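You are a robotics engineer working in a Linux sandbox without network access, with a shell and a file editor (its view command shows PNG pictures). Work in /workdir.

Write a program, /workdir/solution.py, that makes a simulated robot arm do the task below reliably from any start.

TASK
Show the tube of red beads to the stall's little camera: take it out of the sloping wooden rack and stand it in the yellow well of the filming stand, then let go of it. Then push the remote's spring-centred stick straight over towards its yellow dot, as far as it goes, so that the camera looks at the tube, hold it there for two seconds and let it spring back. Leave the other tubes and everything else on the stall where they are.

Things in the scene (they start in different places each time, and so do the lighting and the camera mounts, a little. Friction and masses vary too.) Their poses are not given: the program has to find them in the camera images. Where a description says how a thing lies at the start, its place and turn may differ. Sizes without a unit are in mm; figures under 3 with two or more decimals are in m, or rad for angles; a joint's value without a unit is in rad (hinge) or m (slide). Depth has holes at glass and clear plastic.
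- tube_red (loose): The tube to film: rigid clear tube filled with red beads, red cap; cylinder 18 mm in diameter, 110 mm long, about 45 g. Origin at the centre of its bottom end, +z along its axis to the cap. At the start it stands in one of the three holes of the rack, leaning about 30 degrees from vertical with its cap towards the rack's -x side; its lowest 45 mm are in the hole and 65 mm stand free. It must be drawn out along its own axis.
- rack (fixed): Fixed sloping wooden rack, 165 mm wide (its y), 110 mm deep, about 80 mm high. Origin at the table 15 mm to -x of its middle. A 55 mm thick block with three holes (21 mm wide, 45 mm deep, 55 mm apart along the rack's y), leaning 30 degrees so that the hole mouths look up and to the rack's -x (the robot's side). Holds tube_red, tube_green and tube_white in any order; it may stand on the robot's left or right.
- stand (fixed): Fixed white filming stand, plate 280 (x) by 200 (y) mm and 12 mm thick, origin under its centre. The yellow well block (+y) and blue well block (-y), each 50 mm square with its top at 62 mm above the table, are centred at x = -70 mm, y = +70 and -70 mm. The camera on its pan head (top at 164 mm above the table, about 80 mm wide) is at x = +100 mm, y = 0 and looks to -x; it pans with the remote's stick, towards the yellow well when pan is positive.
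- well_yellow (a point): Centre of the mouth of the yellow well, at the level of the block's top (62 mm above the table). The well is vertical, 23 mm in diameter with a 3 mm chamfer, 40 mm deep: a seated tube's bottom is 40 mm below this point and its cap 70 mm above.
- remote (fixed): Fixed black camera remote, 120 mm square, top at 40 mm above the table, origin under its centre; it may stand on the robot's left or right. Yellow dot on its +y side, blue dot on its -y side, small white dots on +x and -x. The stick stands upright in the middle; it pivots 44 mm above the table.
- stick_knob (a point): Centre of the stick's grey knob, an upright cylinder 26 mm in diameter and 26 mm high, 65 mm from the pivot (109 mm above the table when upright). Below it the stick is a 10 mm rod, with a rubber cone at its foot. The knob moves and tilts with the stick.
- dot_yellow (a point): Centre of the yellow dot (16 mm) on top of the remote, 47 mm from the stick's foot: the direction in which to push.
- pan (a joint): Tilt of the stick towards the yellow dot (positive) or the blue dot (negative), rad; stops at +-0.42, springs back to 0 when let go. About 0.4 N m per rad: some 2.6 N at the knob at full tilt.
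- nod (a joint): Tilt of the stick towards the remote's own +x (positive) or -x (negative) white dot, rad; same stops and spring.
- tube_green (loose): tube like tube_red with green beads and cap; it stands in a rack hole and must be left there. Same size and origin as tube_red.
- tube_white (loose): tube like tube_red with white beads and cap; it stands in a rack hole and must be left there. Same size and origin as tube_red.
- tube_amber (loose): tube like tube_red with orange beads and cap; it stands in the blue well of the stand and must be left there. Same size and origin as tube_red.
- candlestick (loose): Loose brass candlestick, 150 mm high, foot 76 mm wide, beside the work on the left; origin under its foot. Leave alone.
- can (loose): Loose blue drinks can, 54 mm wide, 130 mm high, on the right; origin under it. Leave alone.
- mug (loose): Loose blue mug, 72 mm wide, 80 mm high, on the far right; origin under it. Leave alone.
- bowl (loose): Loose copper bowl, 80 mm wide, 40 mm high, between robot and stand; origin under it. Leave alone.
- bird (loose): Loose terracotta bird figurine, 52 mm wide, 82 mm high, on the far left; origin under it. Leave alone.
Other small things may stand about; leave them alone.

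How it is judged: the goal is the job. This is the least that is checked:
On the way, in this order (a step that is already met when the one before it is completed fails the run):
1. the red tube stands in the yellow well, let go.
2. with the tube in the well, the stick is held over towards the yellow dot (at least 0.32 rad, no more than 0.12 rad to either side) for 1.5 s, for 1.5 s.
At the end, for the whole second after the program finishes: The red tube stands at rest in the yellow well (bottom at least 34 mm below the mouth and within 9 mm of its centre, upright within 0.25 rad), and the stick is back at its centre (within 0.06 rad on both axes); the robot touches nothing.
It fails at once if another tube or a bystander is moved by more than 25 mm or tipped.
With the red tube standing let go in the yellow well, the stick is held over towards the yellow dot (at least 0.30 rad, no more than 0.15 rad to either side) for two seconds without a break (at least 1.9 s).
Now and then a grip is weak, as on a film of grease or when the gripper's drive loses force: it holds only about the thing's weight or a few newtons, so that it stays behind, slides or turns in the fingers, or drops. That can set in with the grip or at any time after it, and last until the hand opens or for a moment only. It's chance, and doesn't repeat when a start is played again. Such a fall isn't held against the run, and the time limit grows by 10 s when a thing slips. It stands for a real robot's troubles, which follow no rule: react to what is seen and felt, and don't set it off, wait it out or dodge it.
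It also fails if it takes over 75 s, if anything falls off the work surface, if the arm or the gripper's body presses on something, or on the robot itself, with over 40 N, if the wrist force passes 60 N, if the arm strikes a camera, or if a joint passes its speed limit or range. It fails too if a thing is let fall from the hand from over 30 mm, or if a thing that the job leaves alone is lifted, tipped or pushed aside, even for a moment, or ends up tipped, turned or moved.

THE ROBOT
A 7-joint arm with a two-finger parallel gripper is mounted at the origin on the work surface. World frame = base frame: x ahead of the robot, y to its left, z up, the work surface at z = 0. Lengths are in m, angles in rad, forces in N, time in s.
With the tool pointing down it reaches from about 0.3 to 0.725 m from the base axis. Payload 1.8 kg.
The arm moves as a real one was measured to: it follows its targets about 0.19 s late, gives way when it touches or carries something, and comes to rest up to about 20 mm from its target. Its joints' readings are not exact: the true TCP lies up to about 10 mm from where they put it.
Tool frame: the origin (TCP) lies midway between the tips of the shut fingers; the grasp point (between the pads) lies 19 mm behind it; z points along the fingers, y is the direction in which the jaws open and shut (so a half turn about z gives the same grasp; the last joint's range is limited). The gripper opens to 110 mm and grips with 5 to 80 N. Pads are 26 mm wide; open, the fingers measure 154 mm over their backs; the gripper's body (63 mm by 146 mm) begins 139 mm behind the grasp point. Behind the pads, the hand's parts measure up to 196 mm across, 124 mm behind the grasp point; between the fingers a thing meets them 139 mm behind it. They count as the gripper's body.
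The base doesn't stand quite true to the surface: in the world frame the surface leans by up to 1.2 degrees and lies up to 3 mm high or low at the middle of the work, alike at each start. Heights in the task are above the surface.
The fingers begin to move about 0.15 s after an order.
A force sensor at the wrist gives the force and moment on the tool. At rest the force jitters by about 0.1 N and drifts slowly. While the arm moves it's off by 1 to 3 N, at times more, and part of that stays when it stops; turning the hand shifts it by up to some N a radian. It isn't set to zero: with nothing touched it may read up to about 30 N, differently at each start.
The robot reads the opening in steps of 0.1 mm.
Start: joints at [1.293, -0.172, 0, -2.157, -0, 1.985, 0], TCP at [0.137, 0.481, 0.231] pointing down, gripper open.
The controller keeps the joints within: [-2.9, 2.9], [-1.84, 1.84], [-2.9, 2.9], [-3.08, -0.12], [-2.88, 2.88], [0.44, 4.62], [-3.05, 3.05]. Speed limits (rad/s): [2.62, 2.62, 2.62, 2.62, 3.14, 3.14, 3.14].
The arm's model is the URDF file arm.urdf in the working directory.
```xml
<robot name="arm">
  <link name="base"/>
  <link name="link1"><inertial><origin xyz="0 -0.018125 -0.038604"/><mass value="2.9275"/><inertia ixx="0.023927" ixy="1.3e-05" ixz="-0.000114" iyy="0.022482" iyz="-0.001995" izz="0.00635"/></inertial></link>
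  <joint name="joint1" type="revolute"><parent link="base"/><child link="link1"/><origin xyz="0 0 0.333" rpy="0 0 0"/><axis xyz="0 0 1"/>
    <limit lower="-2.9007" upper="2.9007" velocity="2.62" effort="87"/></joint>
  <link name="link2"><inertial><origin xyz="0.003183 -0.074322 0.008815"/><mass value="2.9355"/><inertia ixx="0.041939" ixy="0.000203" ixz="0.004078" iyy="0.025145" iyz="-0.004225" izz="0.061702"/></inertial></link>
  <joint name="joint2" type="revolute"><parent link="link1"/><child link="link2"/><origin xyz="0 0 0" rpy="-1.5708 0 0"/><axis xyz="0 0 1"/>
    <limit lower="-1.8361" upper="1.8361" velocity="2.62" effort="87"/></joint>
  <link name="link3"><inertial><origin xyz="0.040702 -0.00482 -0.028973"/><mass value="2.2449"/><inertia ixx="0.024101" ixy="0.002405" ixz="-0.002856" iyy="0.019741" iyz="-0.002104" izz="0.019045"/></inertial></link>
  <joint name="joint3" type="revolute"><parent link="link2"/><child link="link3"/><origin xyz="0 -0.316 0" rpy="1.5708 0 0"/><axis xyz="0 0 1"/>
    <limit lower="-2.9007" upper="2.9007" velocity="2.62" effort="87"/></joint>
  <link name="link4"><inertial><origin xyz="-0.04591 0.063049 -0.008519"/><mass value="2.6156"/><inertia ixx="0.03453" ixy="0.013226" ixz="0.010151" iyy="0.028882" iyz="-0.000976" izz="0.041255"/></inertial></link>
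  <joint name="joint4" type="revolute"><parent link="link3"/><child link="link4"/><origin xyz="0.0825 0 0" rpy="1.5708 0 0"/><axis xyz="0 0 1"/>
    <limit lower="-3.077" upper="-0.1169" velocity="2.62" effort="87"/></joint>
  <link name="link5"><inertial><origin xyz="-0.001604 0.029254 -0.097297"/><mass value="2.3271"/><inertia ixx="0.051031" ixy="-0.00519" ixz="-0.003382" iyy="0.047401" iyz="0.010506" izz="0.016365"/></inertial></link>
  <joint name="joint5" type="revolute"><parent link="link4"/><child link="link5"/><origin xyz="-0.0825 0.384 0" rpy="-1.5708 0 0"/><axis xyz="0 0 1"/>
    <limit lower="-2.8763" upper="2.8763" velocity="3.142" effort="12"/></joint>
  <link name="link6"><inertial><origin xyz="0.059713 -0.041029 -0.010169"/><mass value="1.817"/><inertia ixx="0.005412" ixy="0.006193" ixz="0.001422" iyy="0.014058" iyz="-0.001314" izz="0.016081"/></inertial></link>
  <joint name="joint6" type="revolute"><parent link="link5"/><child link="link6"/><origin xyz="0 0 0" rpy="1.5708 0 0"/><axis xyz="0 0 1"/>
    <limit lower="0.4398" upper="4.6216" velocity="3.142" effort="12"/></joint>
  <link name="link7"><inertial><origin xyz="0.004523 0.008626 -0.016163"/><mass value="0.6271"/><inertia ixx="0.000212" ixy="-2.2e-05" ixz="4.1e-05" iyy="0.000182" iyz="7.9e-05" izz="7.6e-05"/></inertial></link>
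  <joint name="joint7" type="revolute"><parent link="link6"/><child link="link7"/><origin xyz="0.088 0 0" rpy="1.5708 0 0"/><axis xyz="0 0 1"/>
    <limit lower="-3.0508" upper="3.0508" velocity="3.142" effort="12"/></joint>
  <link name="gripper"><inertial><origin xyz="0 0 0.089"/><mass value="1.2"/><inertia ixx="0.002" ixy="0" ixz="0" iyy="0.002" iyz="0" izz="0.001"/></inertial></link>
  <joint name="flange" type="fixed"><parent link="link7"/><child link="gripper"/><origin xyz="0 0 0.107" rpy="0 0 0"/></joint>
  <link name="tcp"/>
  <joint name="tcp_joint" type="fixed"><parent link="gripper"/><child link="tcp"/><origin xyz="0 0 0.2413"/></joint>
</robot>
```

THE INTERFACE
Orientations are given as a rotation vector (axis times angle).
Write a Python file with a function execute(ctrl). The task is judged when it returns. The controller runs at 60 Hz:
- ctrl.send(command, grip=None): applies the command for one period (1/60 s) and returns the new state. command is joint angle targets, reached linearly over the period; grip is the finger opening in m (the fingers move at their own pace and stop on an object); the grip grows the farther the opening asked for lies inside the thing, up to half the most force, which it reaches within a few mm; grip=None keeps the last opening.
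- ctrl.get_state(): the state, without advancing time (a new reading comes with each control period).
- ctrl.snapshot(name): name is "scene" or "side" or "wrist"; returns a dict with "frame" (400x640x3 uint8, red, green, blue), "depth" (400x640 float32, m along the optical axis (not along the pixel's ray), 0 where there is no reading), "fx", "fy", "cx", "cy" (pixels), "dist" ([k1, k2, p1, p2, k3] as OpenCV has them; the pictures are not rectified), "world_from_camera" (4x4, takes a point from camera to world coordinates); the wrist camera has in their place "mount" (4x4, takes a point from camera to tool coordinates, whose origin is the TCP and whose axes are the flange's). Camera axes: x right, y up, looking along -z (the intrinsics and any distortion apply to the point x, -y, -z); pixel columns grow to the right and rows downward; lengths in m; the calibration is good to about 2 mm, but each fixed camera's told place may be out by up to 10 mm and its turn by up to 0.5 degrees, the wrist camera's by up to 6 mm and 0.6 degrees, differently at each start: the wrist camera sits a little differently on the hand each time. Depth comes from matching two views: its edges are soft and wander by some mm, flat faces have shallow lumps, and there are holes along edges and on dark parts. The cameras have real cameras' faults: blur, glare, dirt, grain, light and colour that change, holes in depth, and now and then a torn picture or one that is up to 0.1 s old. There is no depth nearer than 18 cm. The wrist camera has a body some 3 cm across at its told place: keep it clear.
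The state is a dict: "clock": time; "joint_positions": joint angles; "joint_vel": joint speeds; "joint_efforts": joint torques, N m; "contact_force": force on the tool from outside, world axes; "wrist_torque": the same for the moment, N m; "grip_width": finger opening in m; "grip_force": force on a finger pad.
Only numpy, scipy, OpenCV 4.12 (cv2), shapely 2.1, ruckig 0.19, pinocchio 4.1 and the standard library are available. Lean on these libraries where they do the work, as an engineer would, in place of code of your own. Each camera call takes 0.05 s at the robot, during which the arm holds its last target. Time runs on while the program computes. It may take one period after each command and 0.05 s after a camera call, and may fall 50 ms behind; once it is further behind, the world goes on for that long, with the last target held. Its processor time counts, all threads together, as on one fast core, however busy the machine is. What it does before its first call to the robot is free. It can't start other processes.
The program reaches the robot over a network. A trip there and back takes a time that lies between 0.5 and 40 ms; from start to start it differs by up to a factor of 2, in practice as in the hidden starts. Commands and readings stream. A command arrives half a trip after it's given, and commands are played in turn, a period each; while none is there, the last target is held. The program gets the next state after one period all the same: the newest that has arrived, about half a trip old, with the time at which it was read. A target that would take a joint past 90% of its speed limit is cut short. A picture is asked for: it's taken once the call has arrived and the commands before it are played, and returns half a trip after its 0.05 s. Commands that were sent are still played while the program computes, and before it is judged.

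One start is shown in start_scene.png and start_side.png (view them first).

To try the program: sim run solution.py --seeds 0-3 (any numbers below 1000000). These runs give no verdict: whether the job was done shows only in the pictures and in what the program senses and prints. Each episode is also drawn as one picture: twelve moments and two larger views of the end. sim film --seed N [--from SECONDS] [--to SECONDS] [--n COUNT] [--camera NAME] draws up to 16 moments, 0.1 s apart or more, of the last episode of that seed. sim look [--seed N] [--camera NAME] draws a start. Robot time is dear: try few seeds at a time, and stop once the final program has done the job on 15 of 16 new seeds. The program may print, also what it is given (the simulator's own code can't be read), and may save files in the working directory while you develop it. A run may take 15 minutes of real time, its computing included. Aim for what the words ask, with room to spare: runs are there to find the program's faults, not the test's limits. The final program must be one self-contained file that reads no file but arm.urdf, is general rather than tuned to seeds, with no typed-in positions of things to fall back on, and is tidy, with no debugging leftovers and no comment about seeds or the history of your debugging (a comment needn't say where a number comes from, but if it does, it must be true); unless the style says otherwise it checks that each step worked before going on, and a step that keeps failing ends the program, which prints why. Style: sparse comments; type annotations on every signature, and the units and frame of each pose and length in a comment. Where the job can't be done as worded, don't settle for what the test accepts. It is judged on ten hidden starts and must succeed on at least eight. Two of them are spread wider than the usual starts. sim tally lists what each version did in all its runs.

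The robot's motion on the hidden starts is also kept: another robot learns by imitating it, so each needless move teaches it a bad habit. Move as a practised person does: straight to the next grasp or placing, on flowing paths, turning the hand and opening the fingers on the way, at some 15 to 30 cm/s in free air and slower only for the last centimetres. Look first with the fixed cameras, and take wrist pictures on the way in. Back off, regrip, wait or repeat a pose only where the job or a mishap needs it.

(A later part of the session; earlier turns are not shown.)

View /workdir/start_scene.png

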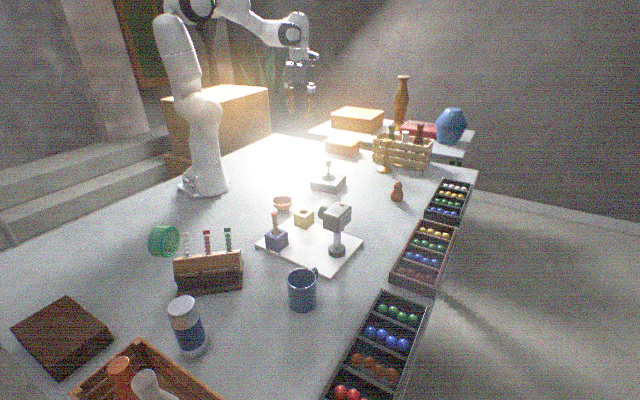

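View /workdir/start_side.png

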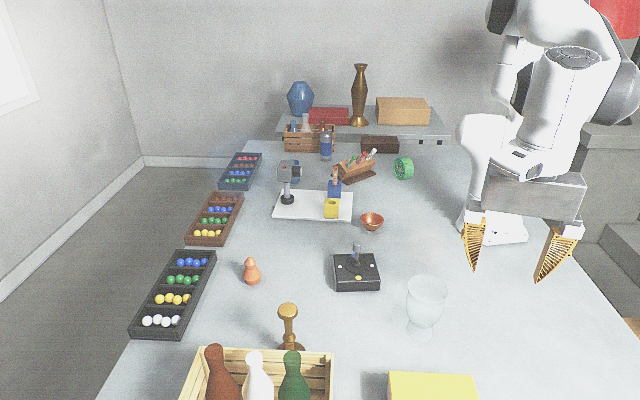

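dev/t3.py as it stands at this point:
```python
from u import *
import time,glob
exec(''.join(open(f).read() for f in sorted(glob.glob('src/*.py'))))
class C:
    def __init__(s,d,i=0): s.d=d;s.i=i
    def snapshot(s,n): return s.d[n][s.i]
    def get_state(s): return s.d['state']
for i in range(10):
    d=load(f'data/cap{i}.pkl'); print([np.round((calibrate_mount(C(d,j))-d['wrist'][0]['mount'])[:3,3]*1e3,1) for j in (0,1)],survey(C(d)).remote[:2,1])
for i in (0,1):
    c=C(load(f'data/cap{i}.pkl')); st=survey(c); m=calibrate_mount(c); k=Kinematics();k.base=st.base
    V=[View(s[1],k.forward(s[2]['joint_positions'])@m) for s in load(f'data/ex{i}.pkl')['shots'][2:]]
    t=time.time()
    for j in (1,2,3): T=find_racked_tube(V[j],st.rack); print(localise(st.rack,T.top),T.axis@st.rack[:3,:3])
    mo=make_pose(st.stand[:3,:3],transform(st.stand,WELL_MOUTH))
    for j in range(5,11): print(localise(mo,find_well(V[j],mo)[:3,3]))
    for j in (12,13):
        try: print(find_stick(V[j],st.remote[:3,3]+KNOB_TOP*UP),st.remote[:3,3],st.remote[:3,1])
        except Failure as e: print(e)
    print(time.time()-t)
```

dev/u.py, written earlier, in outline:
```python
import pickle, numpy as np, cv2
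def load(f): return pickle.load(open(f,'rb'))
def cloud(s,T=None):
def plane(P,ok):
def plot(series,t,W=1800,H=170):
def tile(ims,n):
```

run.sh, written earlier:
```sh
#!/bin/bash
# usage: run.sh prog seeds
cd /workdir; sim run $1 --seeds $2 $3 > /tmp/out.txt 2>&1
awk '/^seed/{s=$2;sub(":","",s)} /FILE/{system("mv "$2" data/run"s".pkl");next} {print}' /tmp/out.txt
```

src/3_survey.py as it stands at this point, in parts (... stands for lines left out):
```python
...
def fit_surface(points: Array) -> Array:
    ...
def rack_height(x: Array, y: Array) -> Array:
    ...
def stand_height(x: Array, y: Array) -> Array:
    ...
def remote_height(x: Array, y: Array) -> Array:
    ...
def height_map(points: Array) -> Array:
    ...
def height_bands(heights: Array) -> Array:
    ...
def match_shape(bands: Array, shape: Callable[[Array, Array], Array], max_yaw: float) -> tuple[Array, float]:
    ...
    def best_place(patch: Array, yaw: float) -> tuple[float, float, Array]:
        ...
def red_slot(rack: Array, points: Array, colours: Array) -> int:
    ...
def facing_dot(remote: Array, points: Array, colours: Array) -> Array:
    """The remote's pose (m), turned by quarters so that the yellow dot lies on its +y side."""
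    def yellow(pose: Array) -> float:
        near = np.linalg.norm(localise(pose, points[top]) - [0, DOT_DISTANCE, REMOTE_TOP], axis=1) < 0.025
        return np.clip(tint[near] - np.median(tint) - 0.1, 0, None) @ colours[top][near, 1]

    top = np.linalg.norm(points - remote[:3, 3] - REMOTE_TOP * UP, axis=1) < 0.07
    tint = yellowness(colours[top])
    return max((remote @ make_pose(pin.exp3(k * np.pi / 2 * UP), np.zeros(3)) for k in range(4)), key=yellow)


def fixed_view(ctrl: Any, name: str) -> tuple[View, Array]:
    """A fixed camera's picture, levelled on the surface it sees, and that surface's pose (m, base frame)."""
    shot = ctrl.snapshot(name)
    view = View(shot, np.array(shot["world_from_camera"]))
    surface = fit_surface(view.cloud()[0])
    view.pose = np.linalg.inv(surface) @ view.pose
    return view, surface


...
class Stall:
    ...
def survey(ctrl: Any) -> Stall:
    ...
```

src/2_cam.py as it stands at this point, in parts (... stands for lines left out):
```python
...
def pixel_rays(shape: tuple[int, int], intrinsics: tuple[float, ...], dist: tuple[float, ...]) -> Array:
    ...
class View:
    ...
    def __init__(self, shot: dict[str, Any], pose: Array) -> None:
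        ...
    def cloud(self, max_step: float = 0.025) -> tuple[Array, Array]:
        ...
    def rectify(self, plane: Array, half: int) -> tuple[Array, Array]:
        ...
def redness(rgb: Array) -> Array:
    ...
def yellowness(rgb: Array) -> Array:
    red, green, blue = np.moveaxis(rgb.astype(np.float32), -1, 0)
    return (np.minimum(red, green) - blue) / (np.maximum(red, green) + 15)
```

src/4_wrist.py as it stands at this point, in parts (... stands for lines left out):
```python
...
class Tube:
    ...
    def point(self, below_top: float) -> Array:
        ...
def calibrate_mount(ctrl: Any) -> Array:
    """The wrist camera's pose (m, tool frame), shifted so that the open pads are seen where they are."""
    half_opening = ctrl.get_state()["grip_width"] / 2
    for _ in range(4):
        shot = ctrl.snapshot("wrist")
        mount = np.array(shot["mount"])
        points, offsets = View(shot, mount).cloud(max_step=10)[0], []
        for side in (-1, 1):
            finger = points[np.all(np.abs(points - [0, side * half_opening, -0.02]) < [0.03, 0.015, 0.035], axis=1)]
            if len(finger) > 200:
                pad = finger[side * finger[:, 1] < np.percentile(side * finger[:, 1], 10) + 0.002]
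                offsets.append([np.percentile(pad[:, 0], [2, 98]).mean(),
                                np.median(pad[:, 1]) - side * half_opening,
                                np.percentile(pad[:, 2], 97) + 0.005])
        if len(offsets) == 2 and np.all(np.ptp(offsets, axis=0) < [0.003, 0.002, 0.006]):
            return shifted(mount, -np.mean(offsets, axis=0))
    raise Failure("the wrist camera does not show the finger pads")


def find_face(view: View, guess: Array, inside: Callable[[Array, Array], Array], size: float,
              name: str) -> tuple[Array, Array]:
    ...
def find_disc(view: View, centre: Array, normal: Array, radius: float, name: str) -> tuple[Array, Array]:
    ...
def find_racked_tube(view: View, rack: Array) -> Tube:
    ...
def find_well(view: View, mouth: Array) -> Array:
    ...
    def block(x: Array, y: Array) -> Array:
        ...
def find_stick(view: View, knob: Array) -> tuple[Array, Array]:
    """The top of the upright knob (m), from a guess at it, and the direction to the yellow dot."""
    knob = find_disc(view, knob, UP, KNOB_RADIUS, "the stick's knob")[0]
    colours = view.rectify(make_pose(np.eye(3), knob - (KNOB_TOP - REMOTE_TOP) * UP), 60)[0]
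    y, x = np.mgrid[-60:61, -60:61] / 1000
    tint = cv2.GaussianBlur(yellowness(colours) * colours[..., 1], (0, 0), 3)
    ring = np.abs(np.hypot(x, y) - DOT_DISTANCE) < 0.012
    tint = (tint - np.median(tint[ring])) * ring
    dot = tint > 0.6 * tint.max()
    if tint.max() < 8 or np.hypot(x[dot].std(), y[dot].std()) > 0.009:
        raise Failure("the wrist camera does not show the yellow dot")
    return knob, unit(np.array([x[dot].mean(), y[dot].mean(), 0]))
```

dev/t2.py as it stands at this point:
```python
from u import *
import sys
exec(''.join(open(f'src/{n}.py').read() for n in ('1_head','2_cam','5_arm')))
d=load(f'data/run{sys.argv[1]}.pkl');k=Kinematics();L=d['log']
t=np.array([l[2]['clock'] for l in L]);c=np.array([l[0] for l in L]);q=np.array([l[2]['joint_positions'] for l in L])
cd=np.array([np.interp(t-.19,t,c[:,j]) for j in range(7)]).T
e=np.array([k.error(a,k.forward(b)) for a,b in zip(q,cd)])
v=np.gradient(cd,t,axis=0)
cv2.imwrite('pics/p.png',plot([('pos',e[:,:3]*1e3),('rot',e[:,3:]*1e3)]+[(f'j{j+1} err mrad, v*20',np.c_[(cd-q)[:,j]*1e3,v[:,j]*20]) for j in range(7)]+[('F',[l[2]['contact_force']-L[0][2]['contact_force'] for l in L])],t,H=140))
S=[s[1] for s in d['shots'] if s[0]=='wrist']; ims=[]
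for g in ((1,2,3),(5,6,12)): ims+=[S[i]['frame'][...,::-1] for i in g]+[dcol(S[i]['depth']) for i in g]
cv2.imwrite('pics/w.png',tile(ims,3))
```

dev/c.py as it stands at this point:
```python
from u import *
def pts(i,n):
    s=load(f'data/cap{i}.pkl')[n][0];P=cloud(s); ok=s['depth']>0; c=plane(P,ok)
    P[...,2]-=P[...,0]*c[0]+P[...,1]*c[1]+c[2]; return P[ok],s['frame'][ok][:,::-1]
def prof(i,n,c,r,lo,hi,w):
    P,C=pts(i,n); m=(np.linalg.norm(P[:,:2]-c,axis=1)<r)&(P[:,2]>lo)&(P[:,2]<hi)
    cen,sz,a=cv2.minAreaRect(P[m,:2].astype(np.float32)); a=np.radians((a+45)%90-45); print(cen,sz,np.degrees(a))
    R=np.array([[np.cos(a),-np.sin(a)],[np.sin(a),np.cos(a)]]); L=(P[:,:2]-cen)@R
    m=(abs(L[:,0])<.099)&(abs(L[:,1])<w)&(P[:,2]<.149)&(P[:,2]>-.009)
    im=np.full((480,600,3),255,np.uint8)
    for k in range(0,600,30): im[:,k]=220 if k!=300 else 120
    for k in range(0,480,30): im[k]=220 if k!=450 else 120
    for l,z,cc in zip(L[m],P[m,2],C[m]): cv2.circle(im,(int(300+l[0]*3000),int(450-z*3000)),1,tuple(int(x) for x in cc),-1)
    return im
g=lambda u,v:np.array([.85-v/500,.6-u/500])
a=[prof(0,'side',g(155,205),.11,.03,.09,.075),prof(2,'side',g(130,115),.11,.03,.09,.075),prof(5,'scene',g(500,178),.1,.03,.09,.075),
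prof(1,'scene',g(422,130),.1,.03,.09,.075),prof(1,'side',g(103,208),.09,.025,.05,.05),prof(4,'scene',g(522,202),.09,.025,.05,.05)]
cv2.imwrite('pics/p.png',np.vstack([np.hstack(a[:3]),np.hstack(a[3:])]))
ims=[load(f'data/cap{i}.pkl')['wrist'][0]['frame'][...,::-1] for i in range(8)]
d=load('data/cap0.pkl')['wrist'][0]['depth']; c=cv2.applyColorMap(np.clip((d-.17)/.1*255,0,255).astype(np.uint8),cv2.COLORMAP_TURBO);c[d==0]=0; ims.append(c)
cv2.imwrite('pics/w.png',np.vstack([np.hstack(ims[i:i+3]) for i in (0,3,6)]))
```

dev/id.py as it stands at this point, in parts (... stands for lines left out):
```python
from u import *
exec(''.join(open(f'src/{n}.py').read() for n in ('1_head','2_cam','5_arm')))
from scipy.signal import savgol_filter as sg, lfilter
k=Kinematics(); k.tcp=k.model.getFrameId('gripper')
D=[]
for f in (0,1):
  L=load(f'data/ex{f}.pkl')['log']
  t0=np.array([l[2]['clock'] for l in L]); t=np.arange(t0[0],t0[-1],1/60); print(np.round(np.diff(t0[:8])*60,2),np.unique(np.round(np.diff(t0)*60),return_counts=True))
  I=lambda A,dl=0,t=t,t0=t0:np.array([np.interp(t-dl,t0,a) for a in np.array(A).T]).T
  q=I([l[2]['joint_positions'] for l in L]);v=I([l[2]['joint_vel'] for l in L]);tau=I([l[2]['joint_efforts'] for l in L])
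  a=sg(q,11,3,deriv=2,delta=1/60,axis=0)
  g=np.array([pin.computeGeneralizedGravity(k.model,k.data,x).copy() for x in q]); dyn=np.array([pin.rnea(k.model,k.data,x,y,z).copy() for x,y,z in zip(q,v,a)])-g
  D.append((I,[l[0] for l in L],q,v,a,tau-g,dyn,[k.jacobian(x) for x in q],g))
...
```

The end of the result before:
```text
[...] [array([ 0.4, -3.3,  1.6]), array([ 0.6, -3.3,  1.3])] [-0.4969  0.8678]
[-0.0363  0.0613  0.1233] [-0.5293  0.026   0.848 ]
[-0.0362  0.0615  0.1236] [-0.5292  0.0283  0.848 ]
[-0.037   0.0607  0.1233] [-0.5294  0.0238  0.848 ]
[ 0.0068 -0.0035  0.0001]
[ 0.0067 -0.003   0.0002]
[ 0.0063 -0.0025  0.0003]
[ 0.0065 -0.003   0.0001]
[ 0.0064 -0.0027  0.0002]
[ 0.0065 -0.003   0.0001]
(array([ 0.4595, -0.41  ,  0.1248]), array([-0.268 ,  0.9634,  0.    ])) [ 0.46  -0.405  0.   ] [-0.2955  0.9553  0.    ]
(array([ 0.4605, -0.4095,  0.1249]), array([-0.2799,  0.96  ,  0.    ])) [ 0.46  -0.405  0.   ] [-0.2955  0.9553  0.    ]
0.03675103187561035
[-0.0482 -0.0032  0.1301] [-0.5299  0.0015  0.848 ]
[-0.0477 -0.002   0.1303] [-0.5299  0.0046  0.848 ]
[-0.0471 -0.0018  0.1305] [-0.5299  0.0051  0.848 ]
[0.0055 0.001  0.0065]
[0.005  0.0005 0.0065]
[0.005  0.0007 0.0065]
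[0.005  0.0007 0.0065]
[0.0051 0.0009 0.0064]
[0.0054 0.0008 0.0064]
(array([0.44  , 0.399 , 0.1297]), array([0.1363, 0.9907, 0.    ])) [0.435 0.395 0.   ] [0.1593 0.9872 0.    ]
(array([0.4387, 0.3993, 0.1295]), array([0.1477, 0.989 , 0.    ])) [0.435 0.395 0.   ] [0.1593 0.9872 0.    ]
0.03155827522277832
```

```bash
cd /workdir; python3 - <<'E'
s=open('src/3_survey.py').read()
a=s.index('    def yellow(pose'); b=s.index('def fixed_view')
s=s[:a]+'''    def evidence(pose: Array) -> float:
        x, y, _ = localise(pose, points[top]).T
        at_dots = np.hypot(x, np.abs(y) - DOT_DISTANCE) < 0.022
        return np.clip(np.sign(y) * tint - 12, 0, None)[at_dots].sum()

    top = (np.linalg.norm(points[:, :2] - remote[:2, 3], axis=1) < 0.07) & (np.abs(points[:, 2] - REMOTE_TOP) < 0.015)
    tint = yellowness(colours[top])
    tint -= np.median(tint)
    return max((remote @ make_pose(pin.exp3(k * np.pi / 2 * UP), np.zeros(3)) for k in range(4)), key=evidence)


'''+s[b:]
s=s.replace("so that the yellow dot lies on its +y side","so that its +y points from the blue dot to the yellow one")
open('src/3_survey.py','w').write(s)
s=open('src/2_cam.py').read()
s=s.replace("return (np.minimum(red, green) - blue) / (np.maximum(red, green) + 15)","return np.minimum(red, green) - blue")
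open('src/2_cam.py','w').write(s)
s=open('src/4_wrist.py').read()
s=s.replace("yellowness(colours) * colours[..., 1]","yellowness(colours)").replace("[0.003, 0.002, 0.006]","[0.003, 0.003, 0.008]")
open('src/4_wrist.py','w').write(s)
E
OMP_NUM_THREADS=1 python3 dev/t3.py | head -10
cat > dev/show.py <<'E'
from u import *
import sys,glob
exec(''.join(open(f).read() for f in sorted(glob.glob('src/*.py'))))
d=load(f'data/run{sys.argv[1]}.pkl');k=Kinematics();L=d['log']
t=np.array([l[2]['clock'] for l in L]);c=np.array([l[0] for l in L]);q=np.array([l[2]['joint_positions'] for l in L])
p=np.array([k.forward(x)[:3,3] for x in q]);pc=np.array([k.forward(x)[:3,3] for x in c]);v=np.gradient(p,t,axis=0)
cv2.imwrite('pics/p.png',plot([('z',p[:,2]),('v',np.c_[v,np.linalg.norm(v,axis=1)]),('cmd-pos',(pc-p)*1e3),('qd',[l[2]['joint_vel'] for l in L]),('F',[l[2]['contact_force']-L[0][2]['contact_force'] for l in L]),('grip',[[min(l[2]['grip_width']*1e3,50),l[2]['grip_force']] for l in L])],t,H=170))
S=[s for s in d['shots'] if s[0]=='wrist'][1:]; ims=[]
for s in S:
    a=np.vstack([s[1]['frame'][80:320,190:490,::-1],dcol(s[1]['depth'])[80:320,190:490]]); a=cv2.resize(a,None,fx=1.2,fy=1.2); cv2.putText(a,'%.2f'%s[2]['clock'],(5,20),0,.6,(0,0,255),2); ims.append(a)
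cv2.imwrite('pics/w.png',tile(ims[:15],5))
E
cat src/*.py dev/rec.py > dev/p.py; dev/run.sh dev/p.py 0-1; python3 dev/show.py 0
```

View /workdir/pics/p.png

View /workdir/pics/w.png

```text
[array([ 4.2, -2.1,  2.9]), array([ 4.1, -2.1,  2.3])] [-0.2955  0.9553]
[array([3.2, 3.5, 2.6]), array([2.9, 3.5, 2.6])] [0.1593 0.9872]
[array([ 5.1, -1.7, -0.8]), array([ 5.2, -1.8, -1. ])] [0.5646 0.8253]
[array([ 0.9, -0.7,  2.3]), array([ 0.8, -0.8,  2.5])] [0.3335 0.9428]
[array([-0.4, -0.9, -3.8]), array([-0.3, -0.9, -5. ])] [0.3709 0.9287]
[array([-3.3, -2.2, -2.5]), array([-3.4, -2.3, -2.5])] [0.4969 0.8678]
[array([ 1.4, -2.4,  3.3]), array([ 1.4, -2.5,  4.1])] [0.2182 0.9759]
[array([1.6, 0.9, 2.1]), array([1.5, 0.9, 1.7])] [-0.3709  0.9287]
[array([2.5, 1. , 0.9]), array([2.5, 1.1, 1.9])] [0.1395 0.9902]
[array([ 0.4, -3.3,  1.6]), array([ 0.6, -3.3,  1.3])] [-0.4969  0.8678]
seed 0: ran (20.81 s, 0.57 s of it while the program computed)
  peaks (forces smoothed over 0.04 s; joint_speed as a share of its limit): {'wrist_N': 9.57, 'joint_speed': 0.3}
  printed:
    DBG t 2.78 change [ 6.5  4.9 -3.5] dist 112
    DBG t 3.37 change [-1.9  0.9  1.8] dist 68
    DBG err [-1.  -0.3  1.6 -0.1 -0.4  0. ]
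    DBG width 0.01518 39.990363630931824
    DBG Tube(top=array([-0.00408645,  0.        , -0.03709034]), axis=array([-0.20792524, -0.        , -0.97814472]))
    DBG t 8.15 change [ 6.6 -2.9  0.5] dist 105
    DBG t 8.64 change [-0.7  1.6 -0.6] dist 78
    DBG touch True [ -0.2   0.6 -36.8  -0.9   1.   -0.4]
    DBG dir [-0.28011342  0.95996691  0.        ] [-0.29552021  0.95533649  0.        ]
    DBG t 12.82 change [-0.7 -4.7  3.1] dist 98
    DBG dir [-0.28144189  0.95957827  0.        ] [-0.29552021  0.95533649  0.        ]
    DBG t 13.28 change [ 0.5 -0.5  0. ] dist 76
    DBG touch True
    DBG travel [-0.0010078  -0.03644818  0.00156696]
seed 1: ran (22.19 s, 0.54 s of it while the program computed)
  peaks (forces smoothed over 0.04 s; joint_speed as a share of its limit): {'wrist_N': 7.41, 'joint_speed': 0.35}
  printed:
    DBG t 4.96 change [-5.8 -5.9  6.4] dist 96
    DBG t 5.49 change [0.5 0.4 0.1] dist 75
    DBG err [-0.5  0.3  1.3  1.7 -1.3 -0.8]
    DBG width 0.01507 39.99263567500748
    DBG Tube(top=array([-0.00354496, -0.        , -0.03677076]), axis=array([-0.20947613,  0.        , -0.97781376]))
    DBG t 10.28 change [5.5 0.1 6.6] dist 99
    DBG t 10.78 change [-0.2 -0.2 -0.3] dist 78
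    DBG touch True [ -1.1  -0.6 -32.7  -3.5   4.4   0.1]
    DBG cap [-0.0025     -0.0005      0.06990473]
    DBG dir [0.14881698 0.98886476 0.        ] [0.07991469 0.99680171 0.        ]
    DBG t 14.26 change [2.  3.3 6.5] dist 93
    DBG dir [0.12881822 0.99166822 0.        ] [0.07991469 0.99680171 0.        ]
    DBG t 14.89 change [ 0.9  1.1 -0.1] dist 62
    DBG touch True
    DBG travel [ 0.00046258 -0.03932971  0.00076825]
seed 0 drawn, picture: /workdir/pics/film_14_0.png
seed 1 drawn, picture: /workdir/pics/film_14_1.png
2 run
```

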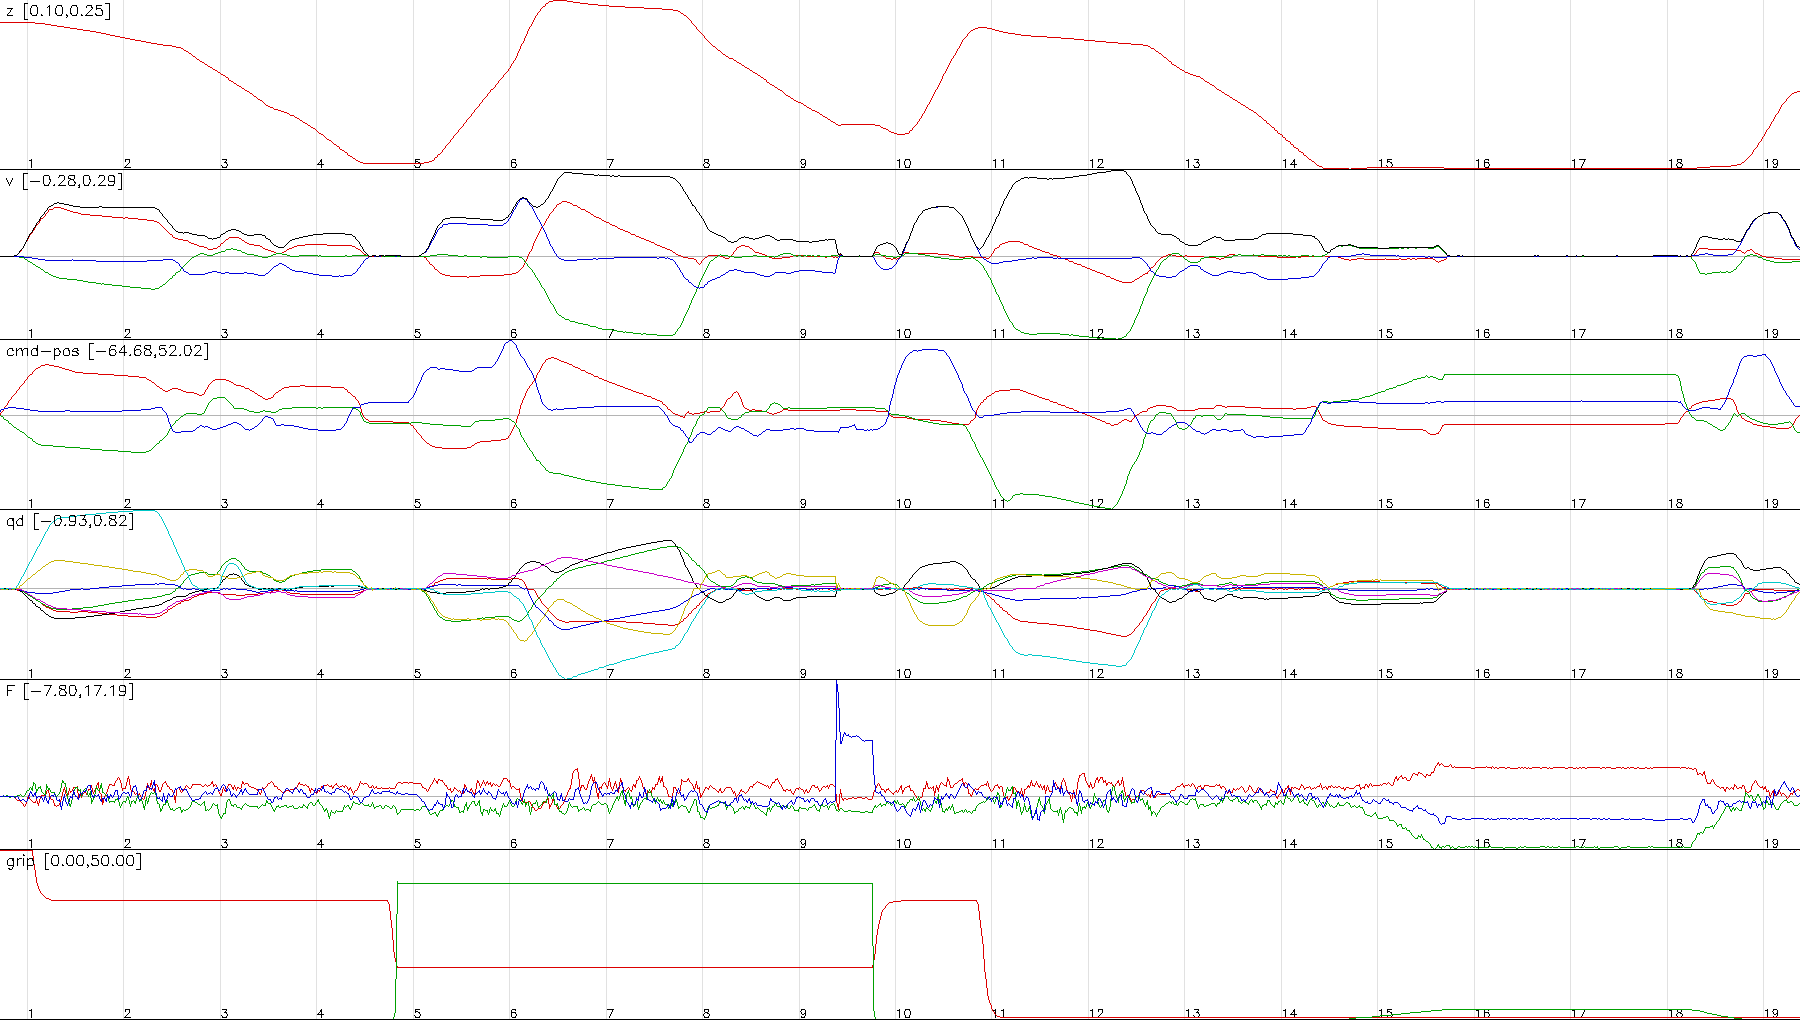

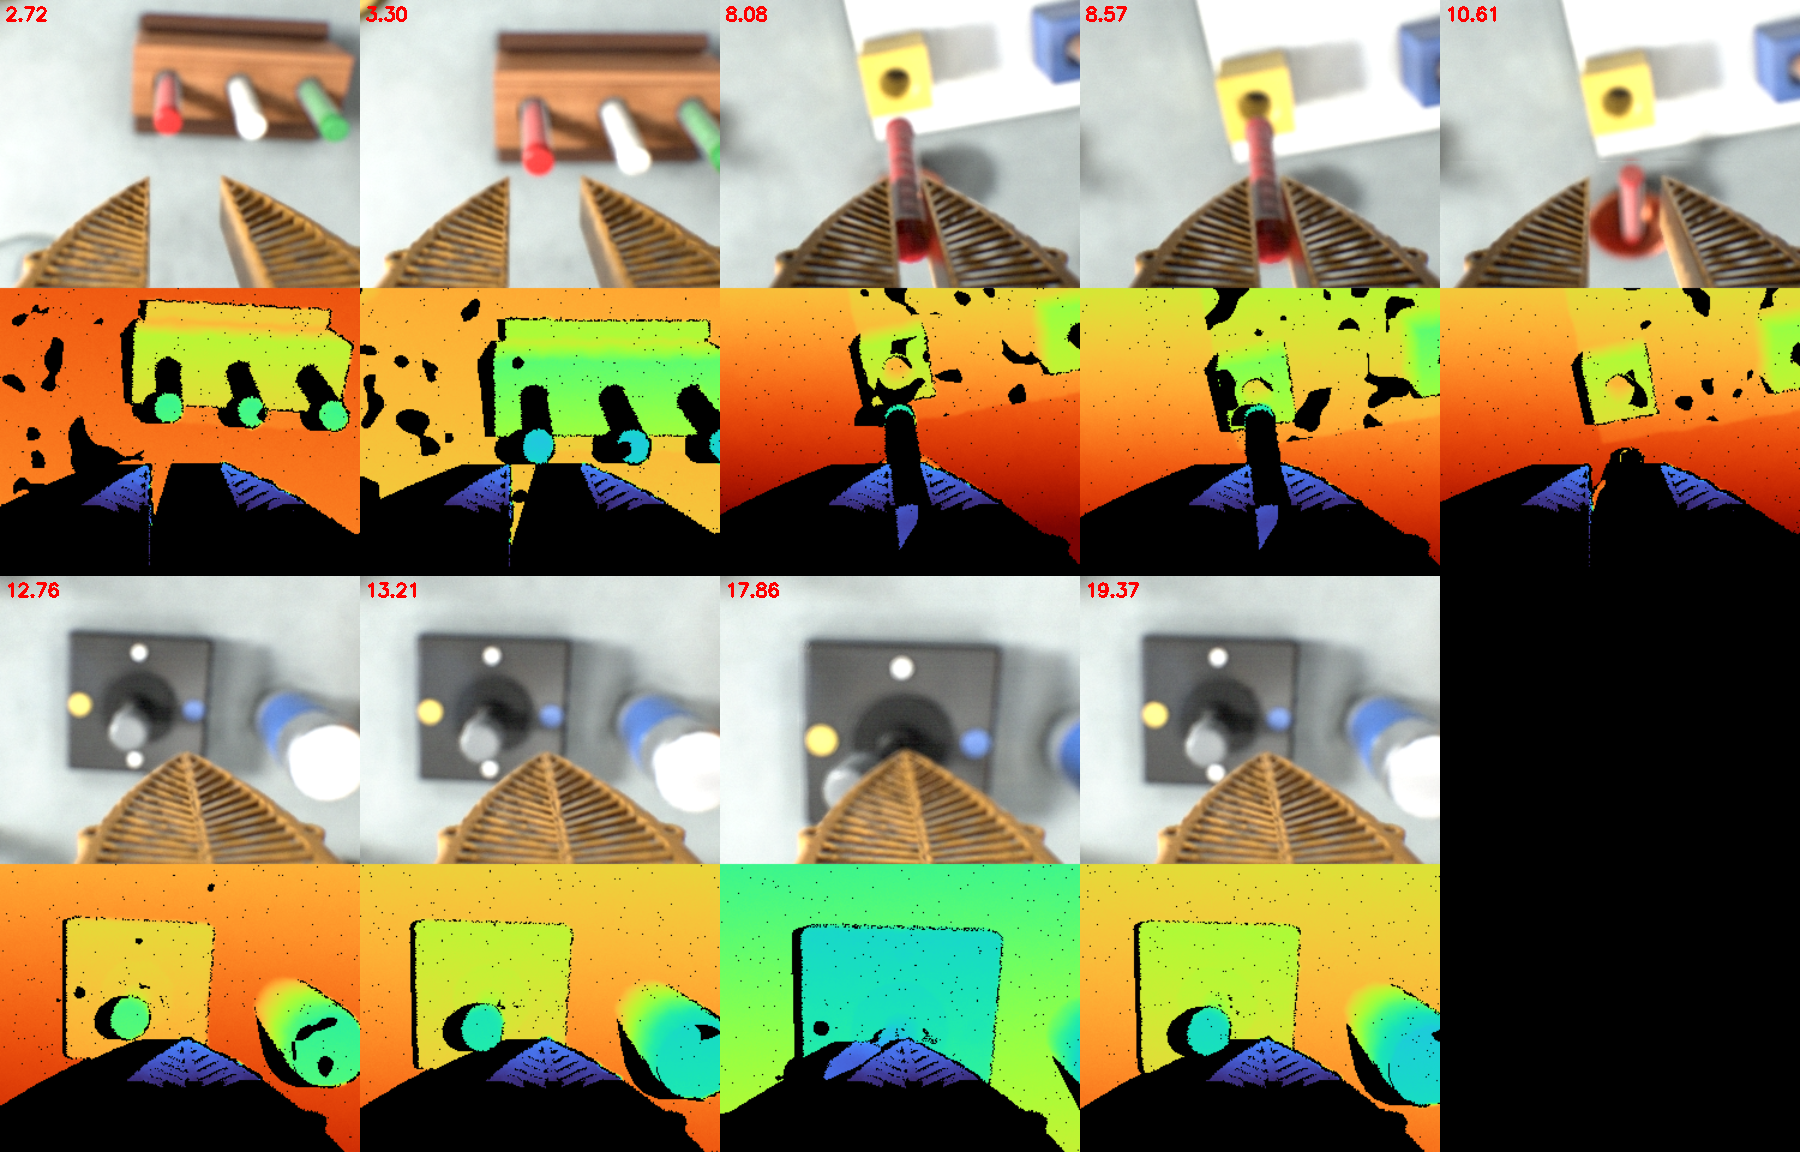

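```bash
cd /workdir; cp data/run0.pkl data/a0.pkl; cp data/run1.pkl data/a1.pkl; cat > dev/env.py <<'E'
from u import *
import time,glob,sys
exec(''.join(open(f).read() for f in sorted(glob.glob('src/*.py'))))
class C:
    def __init__(s,d): s.d=d
    def snapshot(s,n): return [x[1] for x in s.d['shots'] if x[0]==n][0]
    def get_state(s): return s.d['shots'][0][2]
def replay(f):
    d=load(f); c=C(d); st=survey(c); m=calibrate_mount(c); k=Kinematics();k.base=st.base; V=[]
    for n,s,a,b,i in d['shots']:
        if n=='wrist':
            sh=np.clip(1-.05/max(b['clock']-a['clock'],PERIOD),0,1); T=k.forward((1-sh)*a['joint_positions']+sh*b['joint_positions'])
            v=View(s,T@m); v.tool=T; v.shot=s; v.state=a; V.append(v)
    return d,st,m,k,V
E
cat > dev/t5.py <<'E'
from env import *
ims=[]
for f in (0,1):
    d,st,m,k,V=replay(f'data/a{f}.pkl')
    for j in (3,4):
        P,Cc=View(V[j].shot,m).cloud(10); ok=(abs(P[:,1])<.011)&(P[:,2]<.1)&(abs(P[:,0])<.05)
        im=np.full((800,450,3),255,np.uint8); im[::50]=210; im[:,::50]=210; im[300]=100; im[:,150]=100
        for p,c in zip(P[ok],Cc[ok]):
            cv2.circle(im,(int(150+p[0]*5000),int(300+p[2]*5000)),1,[int(x) for x in c[::-1]],-1)
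            cv2.circle(im,(int(380+p[1]*5000),int((500 if p[2]>.03 else 200)-p[0]*5000)),1,[int(x) for x in c[::-1]],-1)
        r=cv2.resize(np.clip(redness(V[j].rgb)[130:330,290:402]*400,0,255).astype(np.uint8),(450,500),interpolation=0)
        ims.append(np.vstack([im,cv2.applyColorMap(r,cv2.COLORMAP_TURBO)]))
    # cap relative to rack face
    for j in (1,2):
        T=find_racked_tube(V[j],st.rack); y=unit(np.cross(T.axis,UP)); F=make_pose(np.c_[np.cross(y,UP),y,UP]@pin.exp3(np.array([0,-np.pi/6,0])),T.top)
        P=localise(F,V[j].cloud()[0]); P=P[(abs(P[:,2]+.065)<.005)&(abs(P[:,0])<.045)&(abs(P[:,1])<.1)]; z=np.median(P[:,2]);P=P[abs(P[:,2]-z)<.0015]
        print(z,np.percentile(P[:,0],[.5,99.5]),np.polyfit(P[:,0],P[:,2],1))
cv2.imwrite('pics/p.png',tile(ims,4))
E
python3 dev/t5.py
```

View /workdir/pics/p.png

View /workdir/pics/film_14_1.png

```text
-0.06528039386165571 [-0.0195  0.0339] [ 0.0101 -0.0654]
-0.06520430656409118 [-0.0201  0.0333] [ 0.011  -0.0653]
-0.06502603629113993 [-0.0211  0.0321] [-0.0076 -0.0649]
-0.06492889485653054 [-0.0216  0.0318] [-0.0102 -0.0648]
```

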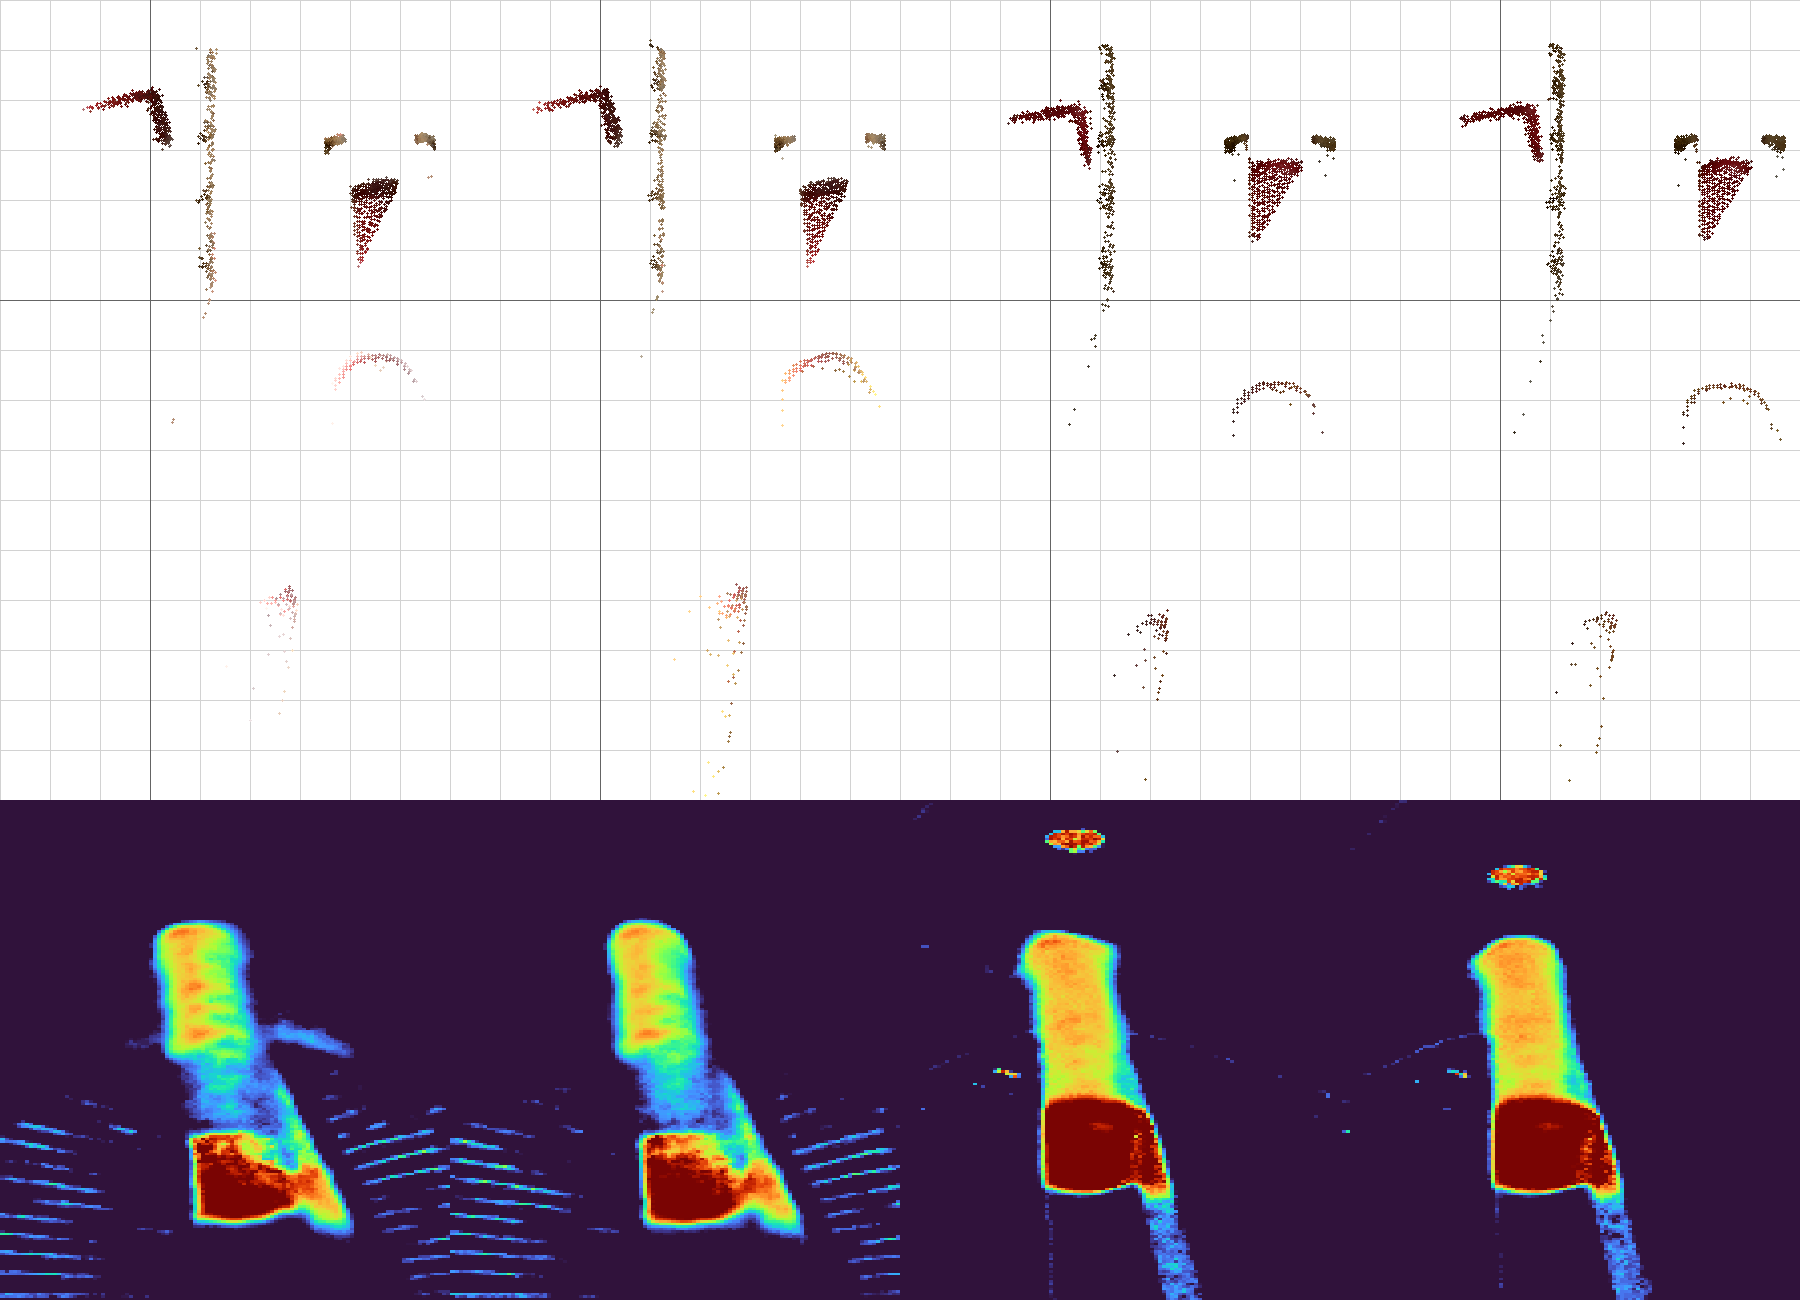

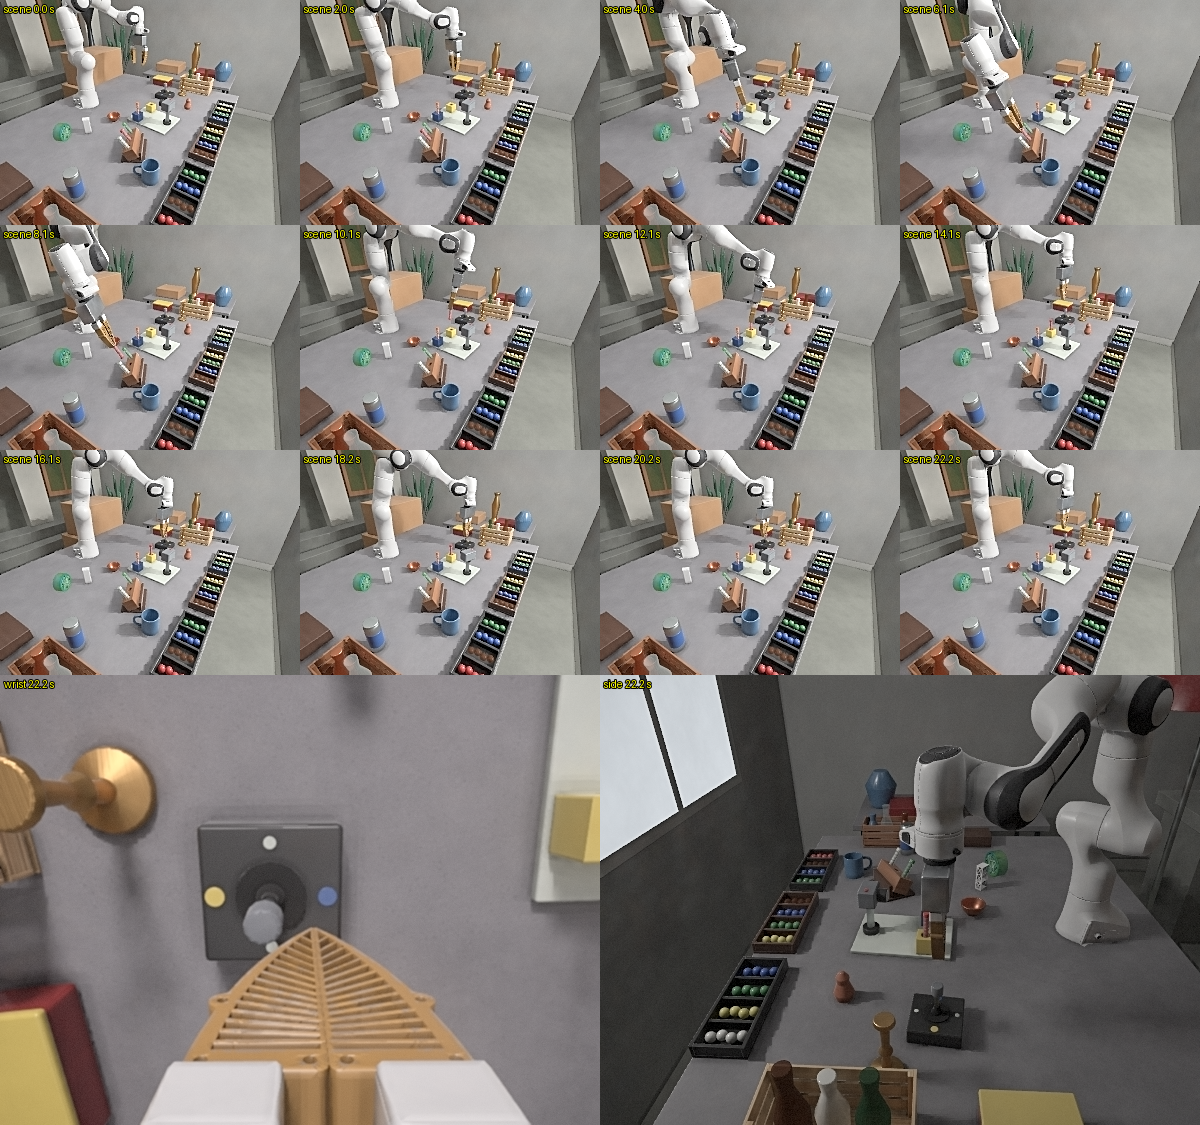

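```bash
cd /workdir; cat > dev/t6.py <<'E'
from env import *
ims=[]
def show(v,pl,h=45,marks=True):
    c,H=v.rectify(pl,h); hc=cv2.applyColorMap(np.clip(np.nan_to_num(H)*16000+190,0,255).astype(np.uint8),cv2.COLORMAP_TURBO);hc[np.isnan(H)]=0;o=[]
    for a in (c[...,::-1],hc):
        a=cv2.resize(a,None,fx=3,fy=3,interpolation=0);m=3*h+1
        if marks: cv2.circle(a,(m,m),35,(255,255,255));cv2.rectangle(a,(m-75,m-75),(m+75,m+75),(255,255,255))
        o.append(a)
    return np.vstack(o)
for f in (0,1):
    d,st,m,k,V=replay(f'data/a{f}.pkl'); V2=replay(f'data/ex{f}.pkl')[4]
    mo=make_pose(st.stand[:3,:3],transform(st.stand,WELL_MOUTH))
    for v in (V2[5],V2[6],V[3],V[4],V[5]):
        w=find_well(v,mo); print(localise(mo,w[:3,3])*1e3); ims.append(show(v,w))
    kn,di=find_stick(V[7],st.remote[:3,3]+KNOB_TOP*UP); F=make_pose(np.c_[np.cross(di,UP),di,UP],kn-.078*UP)
    print('after',localise(F,find_stick(V[9],kn)[0]))
    P=V[8].cloud()[0]; T=localise(V[8].tool,P); L=localise(F,P)
    ok=(np.linalg.norm(L,axis=1)<.095)&(L[:,2]>-.01)&(abs(L[:,0])<.03)
    im=np.full((546,273,3),255,np.uint8)
    for p in L[ok]: cv2.circle(im,(int(90+p[1]*3000),int(300-p[2]*3000)),0,(0,0,0))
    for p in L[ok&(L[:,2]>.04)]: cv2.circle(im,(int(90+p[1]*3000),int(450-p[0]*3000)),0,(0,0,0))
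    R=pin.exp3(np.array([-.42,0,0])); q=np.array([[0,-13,52],[0,-13,78],[0,13,78],[0,13,52]])@R.T
    cv2.polylines(im,[np.c_[90+q[:,1]*3,300-q[:,2]*3].astype(np.int32)],True,(0,0,255)); im[450-39]=im[450+39]=(0,0,255); ims.append(im)
cv2.imwrite('pics/p.png',tile(ims,6))
E
python3 dev/t6.py
```

View /workdir/pics/p.png

```text
[ 6.6667 -3.1667  0.4802]
[ 6.7143 -3.      0.5508]
[ 6.     -4.      0.4968]
[ 5.5714 -2.2857 -0.1256]
[ 5.8571 -3.5714  0.0892]
after [ 0.0002 -0.0001  0.0779]
[5.5    1.     6.0018]
[5.    0.5   5.966]
[5.5    0.5    6.5505]
[5.5   0.5   6.247]
[ 5.1667 -0.1667  7.4844]
after [-0.0002 -0.      0.0787]
```

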